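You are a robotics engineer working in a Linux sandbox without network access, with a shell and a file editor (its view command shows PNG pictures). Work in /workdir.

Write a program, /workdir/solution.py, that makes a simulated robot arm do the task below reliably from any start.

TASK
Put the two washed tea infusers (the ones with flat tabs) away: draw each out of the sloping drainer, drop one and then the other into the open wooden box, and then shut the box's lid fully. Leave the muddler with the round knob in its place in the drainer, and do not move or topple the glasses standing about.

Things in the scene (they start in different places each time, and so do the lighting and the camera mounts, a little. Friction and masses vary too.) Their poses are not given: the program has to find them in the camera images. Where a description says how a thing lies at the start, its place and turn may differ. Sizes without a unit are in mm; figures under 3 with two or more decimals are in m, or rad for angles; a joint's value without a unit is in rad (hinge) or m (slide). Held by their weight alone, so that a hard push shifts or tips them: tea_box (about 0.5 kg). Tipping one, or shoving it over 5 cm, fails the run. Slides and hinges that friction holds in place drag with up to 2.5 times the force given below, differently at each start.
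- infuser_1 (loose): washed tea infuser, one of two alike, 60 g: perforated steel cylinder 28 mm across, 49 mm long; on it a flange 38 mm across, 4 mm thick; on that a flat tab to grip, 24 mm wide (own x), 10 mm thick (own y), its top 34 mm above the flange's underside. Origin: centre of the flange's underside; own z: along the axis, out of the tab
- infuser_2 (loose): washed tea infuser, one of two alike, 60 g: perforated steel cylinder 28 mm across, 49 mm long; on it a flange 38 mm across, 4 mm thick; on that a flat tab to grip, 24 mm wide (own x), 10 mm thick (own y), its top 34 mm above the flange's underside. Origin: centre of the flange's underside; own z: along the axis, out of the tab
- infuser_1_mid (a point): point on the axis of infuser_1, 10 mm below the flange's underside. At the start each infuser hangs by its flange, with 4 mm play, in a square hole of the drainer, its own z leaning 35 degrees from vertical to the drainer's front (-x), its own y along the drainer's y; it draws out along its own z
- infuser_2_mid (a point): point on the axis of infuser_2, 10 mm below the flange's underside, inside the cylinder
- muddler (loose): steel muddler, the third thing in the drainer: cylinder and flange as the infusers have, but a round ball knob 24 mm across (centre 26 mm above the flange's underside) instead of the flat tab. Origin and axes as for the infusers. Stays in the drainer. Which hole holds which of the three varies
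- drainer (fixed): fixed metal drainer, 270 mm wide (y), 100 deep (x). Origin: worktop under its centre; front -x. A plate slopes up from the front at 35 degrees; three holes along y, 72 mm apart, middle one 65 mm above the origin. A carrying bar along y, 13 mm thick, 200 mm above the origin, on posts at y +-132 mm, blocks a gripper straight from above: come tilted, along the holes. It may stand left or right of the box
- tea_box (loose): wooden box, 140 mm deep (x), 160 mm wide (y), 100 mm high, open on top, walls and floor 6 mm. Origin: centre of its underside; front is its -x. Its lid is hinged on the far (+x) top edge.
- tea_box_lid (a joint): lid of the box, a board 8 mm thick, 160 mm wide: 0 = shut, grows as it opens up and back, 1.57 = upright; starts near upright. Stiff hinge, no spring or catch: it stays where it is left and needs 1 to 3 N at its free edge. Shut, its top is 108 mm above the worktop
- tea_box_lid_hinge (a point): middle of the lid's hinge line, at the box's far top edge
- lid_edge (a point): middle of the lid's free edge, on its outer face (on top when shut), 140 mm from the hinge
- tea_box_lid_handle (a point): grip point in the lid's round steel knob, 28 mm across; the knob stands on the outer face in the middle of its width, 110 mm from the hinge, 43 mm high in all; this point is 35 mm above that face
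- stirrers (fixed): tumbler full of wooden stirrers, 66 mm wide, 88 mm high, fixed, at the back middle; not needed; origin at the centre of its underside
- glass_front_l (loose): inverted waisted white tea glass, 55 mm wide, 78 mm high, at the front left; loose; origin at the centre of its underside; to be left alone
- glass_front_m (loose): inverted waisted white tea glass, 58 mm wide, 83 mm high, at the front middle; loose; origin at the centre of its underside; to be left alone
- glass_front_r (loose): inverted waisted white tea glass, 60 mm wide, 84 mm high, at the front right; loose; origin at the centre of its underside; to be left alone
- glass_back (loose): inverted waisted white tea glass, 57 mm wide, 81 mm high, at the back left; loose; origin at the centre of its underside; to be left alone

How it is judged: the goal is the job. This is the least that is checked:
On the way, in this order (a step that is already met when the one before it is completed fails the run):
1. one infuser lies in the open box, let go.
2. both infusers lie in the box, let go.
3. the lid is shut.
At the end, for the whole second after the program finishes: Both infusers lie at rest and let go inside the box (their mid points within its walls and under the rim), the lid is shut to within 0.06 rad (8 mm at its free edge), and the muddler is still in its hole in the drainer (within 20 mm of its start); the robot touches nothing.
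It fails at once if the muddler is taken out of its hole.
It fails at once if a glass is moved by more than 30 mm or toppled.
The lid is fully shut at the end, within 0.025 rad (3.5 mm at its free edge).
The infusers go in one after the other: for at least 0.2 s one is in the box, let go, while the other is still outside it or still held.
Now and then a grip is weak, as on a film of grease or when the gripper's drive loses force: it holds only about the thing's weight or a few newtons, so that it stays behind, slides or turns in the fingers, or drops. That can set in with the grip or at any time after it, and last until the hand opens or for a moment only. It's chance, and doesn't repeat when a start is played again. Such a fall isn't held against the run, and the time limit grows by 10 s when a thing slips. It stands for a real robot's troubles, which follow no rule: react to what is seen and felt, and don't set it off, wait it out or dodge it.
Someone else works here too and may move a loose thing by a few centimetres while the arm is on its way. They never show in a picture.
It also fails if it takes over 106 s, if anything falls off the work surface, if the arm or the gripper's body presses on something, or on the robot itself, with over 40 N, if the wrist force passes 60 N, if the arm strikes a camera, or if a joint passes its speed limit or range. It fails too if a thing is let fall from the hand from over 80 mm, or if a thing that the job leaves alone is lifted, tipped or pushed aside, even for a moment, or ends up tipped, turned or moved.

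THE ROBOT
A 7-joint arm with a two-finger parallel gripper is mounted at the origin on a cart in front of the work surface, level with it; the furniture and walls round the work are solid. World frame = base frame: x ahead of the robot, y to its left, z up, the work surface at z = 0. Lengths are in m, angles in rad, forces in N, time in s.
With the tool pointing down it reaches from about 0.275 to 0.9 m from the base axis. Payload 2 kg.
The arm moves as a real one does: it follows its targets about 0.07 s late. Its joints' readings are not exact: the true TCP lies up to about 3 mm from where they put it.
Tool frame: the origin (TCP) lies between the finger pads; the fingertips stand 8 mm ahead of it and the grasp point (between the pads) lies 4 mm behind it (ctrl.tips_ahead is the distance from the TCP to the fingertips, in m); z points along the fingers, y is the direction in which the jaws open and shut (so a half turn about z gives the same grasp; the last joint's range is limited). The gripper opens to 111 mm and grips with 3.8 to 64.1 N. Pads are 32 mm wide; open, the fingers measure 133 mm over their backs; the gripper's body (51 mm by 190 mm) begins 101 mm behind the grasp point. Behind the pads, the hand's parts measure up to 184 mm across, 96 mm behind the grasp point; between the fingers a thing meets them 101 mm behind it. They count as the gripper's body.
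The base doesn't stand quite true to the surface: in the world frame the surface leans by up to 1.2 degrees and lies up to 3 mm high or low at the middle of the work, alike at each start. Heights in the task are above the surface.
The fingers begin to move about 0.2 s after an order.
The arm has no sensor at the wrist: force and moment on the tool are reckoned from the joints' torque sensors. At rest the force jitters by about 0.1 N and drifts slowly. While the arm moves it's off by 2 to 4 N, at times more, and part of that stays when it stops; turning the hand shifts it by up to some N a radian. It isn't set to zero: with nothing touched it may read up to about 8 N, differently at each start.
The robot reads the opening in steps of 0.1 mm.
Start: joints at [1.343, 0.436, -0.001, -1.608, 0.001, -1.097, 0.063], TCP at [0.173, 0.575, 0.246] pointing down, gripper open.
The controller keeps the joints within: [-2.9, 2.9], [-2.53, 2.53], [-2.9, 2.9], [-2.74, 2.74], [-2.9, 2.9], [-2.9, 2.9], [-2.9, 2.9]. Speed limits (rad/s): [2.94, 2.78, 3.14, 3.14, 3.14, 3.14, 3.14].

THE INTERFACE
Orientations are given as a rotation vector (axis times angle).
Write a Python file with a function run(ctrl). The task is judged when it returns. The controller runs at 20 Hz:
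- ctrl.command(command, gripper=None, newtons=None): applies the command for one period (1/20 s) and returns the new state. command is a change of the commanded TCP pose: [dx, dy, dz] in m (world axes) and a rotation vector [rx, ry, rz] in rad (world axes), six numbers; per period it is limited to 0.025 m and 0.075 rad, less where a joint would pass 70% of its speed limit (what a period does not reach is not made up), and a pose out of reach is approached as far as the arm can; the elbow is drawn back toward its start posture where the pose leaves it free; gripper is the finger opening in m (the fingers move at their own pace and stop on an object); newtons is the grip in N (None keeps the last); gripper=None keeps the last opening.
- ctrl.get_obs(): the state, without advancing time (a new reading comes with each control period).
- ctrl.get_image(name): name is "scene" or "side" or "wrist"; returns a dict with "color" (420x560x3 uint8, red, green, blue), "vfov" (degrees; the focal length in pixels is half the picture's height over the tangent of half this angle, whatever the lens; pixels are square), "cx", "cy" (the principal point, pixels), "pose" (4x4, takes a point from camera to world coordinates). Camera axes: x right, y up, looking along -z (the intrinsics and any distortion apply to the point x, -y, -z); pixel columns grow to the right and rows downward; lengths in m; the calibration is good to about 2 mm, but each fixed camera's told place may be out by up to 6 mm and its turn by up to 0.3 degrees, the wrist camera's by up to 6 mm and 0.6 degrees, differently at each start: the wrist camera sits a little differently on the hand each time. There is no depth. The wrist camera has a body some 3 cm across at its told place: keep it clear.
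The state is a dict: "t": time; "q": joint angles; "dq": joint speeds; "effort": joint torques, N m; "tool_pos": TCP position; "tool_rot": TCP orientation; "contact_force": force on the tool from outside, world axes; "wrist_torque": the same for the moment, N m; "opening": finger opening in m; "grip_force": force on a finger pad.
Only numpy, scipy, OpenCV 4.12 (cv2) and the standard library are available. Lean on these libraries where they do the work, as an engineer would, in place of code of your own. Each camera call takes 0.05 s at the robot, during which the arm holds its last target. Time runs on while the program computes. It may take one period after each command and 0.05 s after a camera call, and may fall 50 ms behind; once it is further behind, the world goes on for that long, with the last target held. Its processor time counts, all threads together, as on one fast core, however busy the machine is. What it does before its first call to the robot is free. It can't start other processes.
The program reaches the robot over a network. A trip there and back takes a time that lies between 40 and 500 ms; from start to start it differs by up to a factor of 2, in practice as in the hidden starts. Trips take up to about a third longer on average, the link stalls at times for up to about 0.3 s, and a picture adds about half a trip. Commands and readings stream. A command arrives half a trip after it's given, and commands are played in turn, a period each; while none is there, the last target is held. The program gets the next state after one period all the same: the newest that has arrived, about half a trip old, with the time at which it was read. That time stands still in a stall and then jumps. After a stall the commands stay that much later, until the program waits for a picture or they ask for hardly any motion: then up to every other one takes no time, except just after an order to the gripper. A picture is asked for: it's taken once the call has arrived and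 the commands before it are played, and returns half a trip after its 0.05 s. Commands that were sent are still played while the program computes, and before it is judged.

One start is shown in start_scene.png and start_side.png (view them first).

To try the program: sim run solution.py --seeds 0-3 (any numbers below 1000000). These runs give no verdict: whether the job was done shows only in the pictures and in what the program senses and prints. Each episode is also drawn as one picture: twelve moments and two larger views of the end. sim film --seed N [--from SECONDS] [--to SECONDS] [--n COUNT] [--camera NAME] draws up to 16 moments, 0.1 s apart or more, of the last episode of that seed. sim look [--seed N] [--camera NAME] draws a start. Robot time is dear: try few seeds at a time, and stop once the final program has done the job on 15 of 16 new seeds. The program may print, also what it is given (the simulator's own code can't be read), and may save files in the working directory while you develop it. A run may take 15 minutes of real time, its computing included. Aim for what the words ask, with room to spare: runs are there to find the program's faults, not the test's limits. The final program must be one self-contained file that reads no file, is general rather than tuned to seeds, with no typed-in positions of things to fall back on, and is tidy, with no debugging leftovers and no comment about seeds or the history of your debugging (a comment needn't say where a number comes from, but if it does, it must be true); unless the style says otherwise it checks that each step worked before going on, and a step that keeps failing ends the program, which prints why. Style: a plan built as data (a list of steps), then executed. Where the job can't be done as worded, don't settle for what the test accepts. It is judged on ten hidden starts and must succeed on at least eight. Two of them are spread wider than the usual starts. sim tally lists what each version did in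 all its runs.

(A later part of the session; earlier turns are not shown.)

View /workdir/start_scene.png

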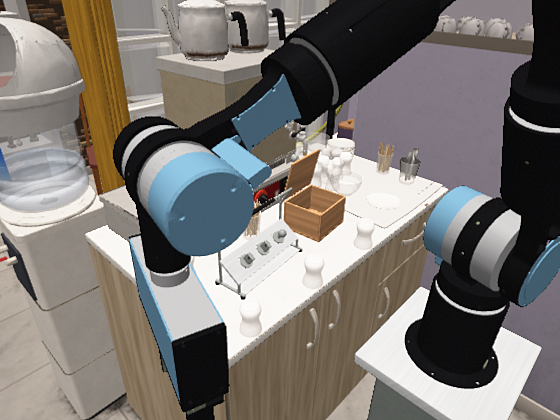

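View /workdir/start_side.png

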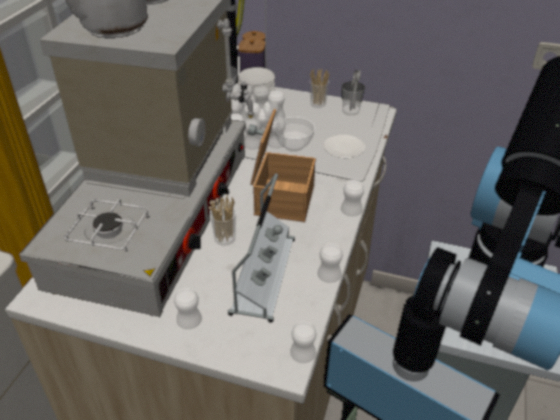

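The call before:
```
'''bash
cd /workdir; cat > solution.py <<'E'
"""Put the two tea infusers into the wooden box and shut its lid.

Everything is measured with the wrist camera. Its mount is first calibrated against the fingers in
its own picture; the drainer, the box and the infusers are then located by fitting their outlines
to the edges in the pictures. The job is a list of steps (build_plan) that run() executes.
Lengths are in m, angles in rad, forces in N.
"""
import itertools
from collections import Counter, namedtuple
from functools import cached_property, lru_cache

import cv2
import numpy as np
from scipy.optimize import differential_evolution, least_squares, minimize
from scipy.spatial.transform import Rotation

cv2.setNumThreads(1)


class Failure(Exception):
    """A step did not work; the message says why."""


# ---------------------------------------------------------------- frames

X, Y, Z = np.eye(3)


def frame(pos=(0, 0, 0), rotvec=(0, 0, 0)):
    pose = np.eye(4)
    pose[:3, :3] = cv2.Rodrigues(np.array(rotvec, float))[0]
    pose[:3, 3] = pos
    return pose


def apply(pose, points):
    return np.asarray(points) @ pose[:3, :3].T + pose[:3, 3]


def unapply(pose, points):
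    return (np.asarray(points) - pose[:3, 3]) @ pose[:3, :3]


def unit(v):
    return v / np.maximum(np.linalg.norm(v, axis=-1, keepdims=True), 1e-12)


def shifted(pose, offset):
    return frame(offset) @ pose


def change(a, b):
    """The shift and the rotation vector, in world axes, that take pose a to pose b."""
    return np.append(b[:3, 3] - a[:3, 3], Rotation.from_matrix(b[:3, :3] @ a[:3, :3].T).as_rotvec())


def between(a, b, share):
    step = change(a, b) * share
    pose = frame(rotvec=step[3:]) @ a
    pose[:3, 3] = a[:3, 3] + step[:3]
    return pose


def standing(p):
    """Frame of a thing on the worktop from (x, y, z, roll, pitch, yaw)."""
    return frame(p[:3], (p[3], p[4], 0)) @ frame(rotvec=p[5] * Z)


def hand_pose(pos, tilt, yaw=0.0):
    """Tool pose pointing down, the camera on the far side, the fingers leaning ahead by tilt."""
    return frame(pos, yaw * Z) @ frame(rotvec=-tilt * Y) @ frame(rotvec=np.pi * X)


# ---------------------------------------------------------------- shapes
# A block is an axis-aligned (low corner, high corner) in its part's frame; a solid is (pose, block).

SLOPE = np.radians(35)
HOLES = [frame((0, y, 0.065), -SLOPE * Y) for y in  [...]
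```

```text
0 [ 0.4884 -0.0532 -0.0004  0.0068  0.0061 -0.1314] 0.93260556 [0.5283 0.2574 0.0004 0.0141 0.0099 0.0844 1.4686] 0.7897429960326031 0.44932759499999997 0.292878655
   2 dr [ 0.489  -0.0567 -0.0017  0.0062  0.0123 -0.133 ] 0.89 [[0.69, 0.25], [0.83, 0.25], [0.34, 0.89]]
   3 track [0.5314 0.2548 0.0001 0.0125 0.0108 0.0841 1.4676] sup 0.86 wood 0.94 cov 0 knob 0.0 0.0 0.0 wrong [None, None, None, None]
   4 track [ 0.5316  0.2535 -0.001   0.0102  0.0134  0.083   1.466 ] sup 0.88 wood 0.94 cov 0 knob 0.84 0.27 0.22 wrong [None, None, None, None]
   5 track [0.5309 0.2542 0.0001 0.0099 0.015  0.0812 1.4652] sup 0.89 wood 0.94 cov 20 knob 0.0 0.0 0.0 wrong [None, None, None, None]
   6 dr [ 0.489  -0.0562 -0.0017  0.0065  0.0124 -0.133 ] 0.83 [[0.15, 0.27], [0.89, 0.21], [0.26, 0.89]]
   7 track [0.5311 0.2545 0.0001 0.0108 0.0143 0.0822 1.4646] sup 0.88 wood 0.94 cov 5 knob 0.0 0.0 0.0 wrong [None, None, None, None]
   8 track [ 0.5317  0.2534 -0.0013  0.0076  0.0142  0.0807  1.4662] sup 0.87 wood 0.94 cov 0 knob 0.83 0.34 0.15 wrong [None, None, None, None]
   9 track [0.5309 0.2541 0.0001 0.0096 0.0156 0.082  1.4642] sup 0.90 wood 0.94 cov 39 knob 0.0 0.0 0.0 wrong [None, None, None, None]
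   10 track [ 0.5297  0.2529 -0.0013  0.0089  0.0166  0.079   1.4699] sup 0.77 wood 0.87 cov 3 knob 0.98 0.46 0.28 wrong [None, None, None, None]
   11 find 0.90 [0.5287 0.2549 0.0013 0.0074 0.0153 0.0988 0.0144] sup 0.95 wood 0.94 cov 0 knob 0.92 0.16 0.09 wrong [None, None, None, None]
   12 track [0.5293 0.2545 0.0005 0.01   0.0194 0.0995 0.0157] sup 0.91 wood 0.95 cov 0 knob 0.95 0.11 0.12 wrong [None, None, None, None]
   13 track [ 0.5298  0.2563  0.0014  0.0107  0.019   0.0953 -0.0093] sup 0.94 wood 0.94 cov 0 knob 0.92 0.15 0.06 wrong [None, None, None, None]
1 [ 0.5912 -0.1257 -0.0008  0.011   0.0101 -0.021 ] 0.81880736 [ 0.5243  0.2578 -0.0008  0.0119  0.006  -0.0388  1.358 ] 0.794357643398476 0.4423946860000001 0.19664808599999972
   2 dr [ 0.5929 -0.1301 -0.0037  0.0091  0.0141 -0.0231] 0.77 [[0.24, 0.84], [0.85, 0.25], [0.85, 0.3]]
   3 track [ 0.528   0.2548 -0.0004  0.0091  0.0099 -0.0369  1.3523] sup 0.93 wood 0.94 cov 0 knob 0.0 0.0 0.0 wrong [6, None, None, None]
   4 track [ 0.5284  0.2536 -0.0009  0.0082  0.0095 -0.0383  1.3517] sup 0.89 wood 0.94 cov 0 knob 0.99 0.27 0.08 wrong [None, 6, None, None]
   5 track [ 0.5277  0.255  -0.0002  0.0094  0.0123 -0.0371  1.3495] sup 0.92 wood 0.94 cov 20 knob 0.98 0.21 0.32 wrong [None, None, None, None]
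   6 dr [ 0.5925 -0.1303 -0.0036  0.0096  0.0143 -0.0246] 0.7 [[0.24, 0.87], [0.02, 0.17], [0.8, 0.28]]
   7 track [ 0.5278  0.2547 -0.0003  0.0093  0.013  -0.037   1.3484] sup 0.93 wood 0.94 cov 6 knob 0.98 0.18 0.33 wrong [None, None, None, None]
   8 track [ 0.5287  0.2537 -0.0008  0.011   0.011  -0.0388  1.3492] sup 0.86 wood 0.93 cov 0 knob 0.97 0.16 0.24 wrong [None, None, None, None]
   9 track [ 0.5277  0.2549  0.0001  0.0086  0.0106 -0.037   1.351 ] sup 0.89 wood 0.93 cov 39 knob 0.98 0.2 0.28 wrong [None, None, None, None]
   10 track [ 0.5269  0.2531 -0.0022  0.0077  0.0117 -0.0349  1.3551] sup 0.92 wood 0.89 cov 0 knob 0.99 0.34 0.24 wrong [None, None, None, None]
   11 find 0.91 [ 0.5279  0.2552  0.0011  0.0086  0.011  -0.024  -0.0007] sup 0.96 wood 0.95 cov 0 knob 0.95 0.25 0.1 wrong [None, None, None, None]
2 [ 0.5316  0.0731 -0.0006  0.0051  0.0096  0.1461] 0.8874751 [ 0.5527 -0.1953 -0.0025 -0.0013  0.     -0.0234  1.3877] 0.4473734081933038 0.3414860670000017 1.2340834759999986
   2 dr [ 0.5337  0.0711 -0.0017  0.0074  0.014   0.1461] 0.86 [[0.26, 0.79], [0.77, 0.22], [0.66, 0.25]]
   3 track [ 0.5456 -0.1975 -0.0033  0.006   0.0062 -0.0158  1.4261] sup 0.87 wood 0.89 cov 0 knob 0.91 0.05 0.02 wrong [None, None, None, None]
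   4 track [ 0.5456 -0.1981 -0.005   0.0078  0.009  -0.0152  1.4236] sup 0.90 wood 0.92 cov 0 knob 0.9 0.3 0.19 wrong [None, None, None, None]
   5 track [ 0.5453 -0.1973 -0.0033  0.0067  0.0108 -0.0147  1.4211] sup 0.91 wood 0.89 cov 19 knob 0.0 0.0 0.0 wrong [None, None, None, None]
   6 dr [ 0.5338  0.0708 -0.0016  0.0064  0.0128  0.1459] 0.82 [[0.26, 0.83], [0.59, 0.22], [0.16, 0.13]]
   7 track [ 0.5453 -0.1973 -0.0031  0.007   0.0127 -0.0144  1.4192] sup 0.91 wood 0.89 cov 6 knob 0.95 0.05 0.0 wrong [None, None, None, None]
   8 track [ 0.5456 -0.1978 -0.0044  0.0095  0.0127 -0.0142  1.4202] sup 0.90 wood 0.89 cov 0 knob 0.94 0.22 0.2 wrong [None, None, None, None]
   9 track [ 0.545  -0.1974 -0.0028  0.0068  0.0123 -0.0148  1.4197] sup 0.90 wood 0.89 cov 39 knob 0.0 0.0 0.0 wrong [None, None, None, None]
   10 track [ 0.544  -0.1982 -0.0045  0.0069  0.013  -0.0163  1.4242] sup 0.89 wood 0.86 cov 0 knob 0.98 0.32 0.14 wrong [2, None, None, None]
   11 find 0.87 [ 0.5445 -0.1966 -0.0021  0.0062  0.0132 -0.0188 -0.0008] sup 0.95 wood 0.92 cov 0 knob 0.93 0.24 0.18 wrong [None, None, None, None]
3 [ 0.5095 -0.1445  0.0002  0.007   0.0087 -0.1281] 0.82080376 [ 0.5133  0.2447 -0.0005  0.0078  0.009  -0.1004  1.4437] 0.8099281568945749 0.45610711700000195 0.22819825699999896
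   2 dr [ 0.51   -0.1464 -0.0027  0.0053  0.0149 -0.1301] 0.81 [[0.63, 0.3], [0.72, 0.22], [0.3, 0.85]]
   3 track [ 0.5157  0.2433  0.0005  0.0051  0.0119 -0.0997  1.4426] sup 0.94 wood 0.94 cov 0 knob 0.0 0.0 0.0 wrong [None, None, None, None]
   4 track [ 0.5162  0.2422 -0.0006  0.0038  0.014  -0.1008  1.4382] sup 0.92 wood 0.94 cov 0 knob 0.99 0.41 0.28 wrong [None, None, None, None]
   5 track [ 0.5157  0.2429  0.0004  0.0038  0.0121 -0.1007  1.4435] sup 0.93 wood 0.94 cov 20 knob 0.99 0.25 0.0 wrong [None, None, None, None]
   6 dr [ 0.5099 -0.1465 -0.0029  0.0049  0.0149 -0.1311] 0.78 [[0.12, 0.11], [0.75, 0.2], [0.27, 0.85]]
   7 track [ 0.5154  0.2426  0.0007  0.0046  0.0162 -0.1016  1.4378] sup 0.93 wood 0.94 cov 6 knob 0.99 0.23 0.0 wrong [None, None, None, None]
   8 track [ 0.5163  0.2417 -0.0004  0.0044  0.017  -0.1029  1.436 ] sup 0.92 wood 0.93 cov 0 knob 0.91 0.23 0.2 wrong [None, None, None, None]
   9 track [ 0.5154  0.2428  0.0008  0.0044  0.0154 -0.1014  1.4399] sup 0.92 wood 0.93 cov 39 knob 0.99 0.26 0.0 wrong [None, None, None, None]
   10 track [ 0.5141  0.2416 -0.0006  0.0059  0.0207 -0.0983  1.4368] sup 0.92 wood 0.90 cov 0 knob 0.95 0.37 0.24 wrong [None, None, 19, None]
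   11 find 0.92 [ 0.5146  0.2429  0.0022  0.0049  0.0198 -0.0921 -0.0088] sup 0.98 wood 0.94 cov 0 knob 0.94 0.09 0.07 wrong [None, None, None, None]
4 [ 0.521  -0.1281 -0.0003  0.0063  0.0081 -0.1082] 0.88387513 [ 0.4386  0.2722  0.001   0.0058  0.0138 -0.1219  1.5232] 0.8143757236501423 0.40265989899999965 0.20621657499999912
   2 dr [ 0.5217 -0.1304 -0.0026  0.0051  0.0122 -0.1096] 0.9 [[0.27, 0.82], [0.84, 0.29], [0.87, 0.28]]
   3 track [ 0.4426  0.2709  0.0014  0.0051  0.0142 -0.1216  1.5213] sup 0.90 wood 0.93 cov 0 knob 0.0 0.0 0.0 wrong [7, None, None, None]
   4 find 0.85 [ 0.4601  0.2609  0.0004  0.0035  0.0148 -0.1232  1.52  ] sup 0.90 wood 0.94 cov 0 knob 0.93 0.25 0.43 wrong [None, None, None, None]
   5 track [ 0.4589  0.2621  0.0013  0.0046  0.0188 -0.1227  1.5171] sup 0.92 wood 0.94 cov 0 knob 0.0 0.0 0.0 wrong [None, None, None, None]
   6 track [ 0.459   0.2619  0.0013  0.0043  0.0169 -0.1222  1.5196] sup 0.90 wood 0.94 cov 0 knob 0.0 0.0 0.0 wrong [None, None, None, None]
   7 track [ 0.4598  0.2608  0.0004  0.0039  0.0155 -0.1219  1.5197] sup 0.89 wood 0.94 cov 0 knob 0.92 0.26 0.41 wrong [None, None, None, None]
   8 track [ 0.459   0.2622  0.0014  0.005   0.0147 -0.1214  1.5215] sup 0.91 wood 0.94 cov 19 knob 0.0 0.0 0.0 wrong [None, None, None, None]
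   9 dr [ 0.5217 -0.1306 -0.0028  0.0042  0.0125 -0.11  ] 0.84 [[0.25, 0.84], [0.02, 0.25], [0.83, 0.23]]
   10 track [ 0.459   0.2619  0.0012  0.0059  0.0159 -0.1207  1.5204] sup 0.89 wood 0.94 cov 5 knob 0.0 0.0 0.0 wrong [None, None, None, None]
   11 track [ 0.46    0.2609  0.0008  0.0062  0.0162 -0.1226  1.5189] sup 0.90 wood 0.94 cov 0 knob 0.98 0.22 0.34 wrong [None, None, None, None]
   12 track [ 0.459   0.2621  0.0014  0.0049  0.0158 -0.1217  1.5205] sup 0.89 wood 0.94 cov 40 knob 0.0 0.0 0.0 wrong [None, None, None, None]
   13 track [ 0.4577  0.2609  0.0006  0.0061  0.0164 -0.1205  1.5281] sup 0.78 wood 0.88 cov 5 knob 0.99 0.44 0.21 wrong [None, None, None, None]
   14 find 0.90 [ 0.4577  0.261   0.0032  0.0085  0.0166 -0.1164  0.0363] sup 0.96 wood 0.94 cov 0 knob 0.95 0.18 0.17 wrong [None, None, None, None]
   15 track [ 0.4584  0.2603  0.0019  0.0071  0.0156 -0.1143  0.0333] sup 0.88 wood 0.94 cov 0 knob 0.96 0.22 0.16 wrong [None, None, None, None]
   16 track [ 0.4584  0.2612  0.0026  0.006   0.0156 -0.1184  0.0065] sup 0.96 wood 0.94 cov 0 knob 0.95 0.19 0.24 wrong [None, None, None, None]
```

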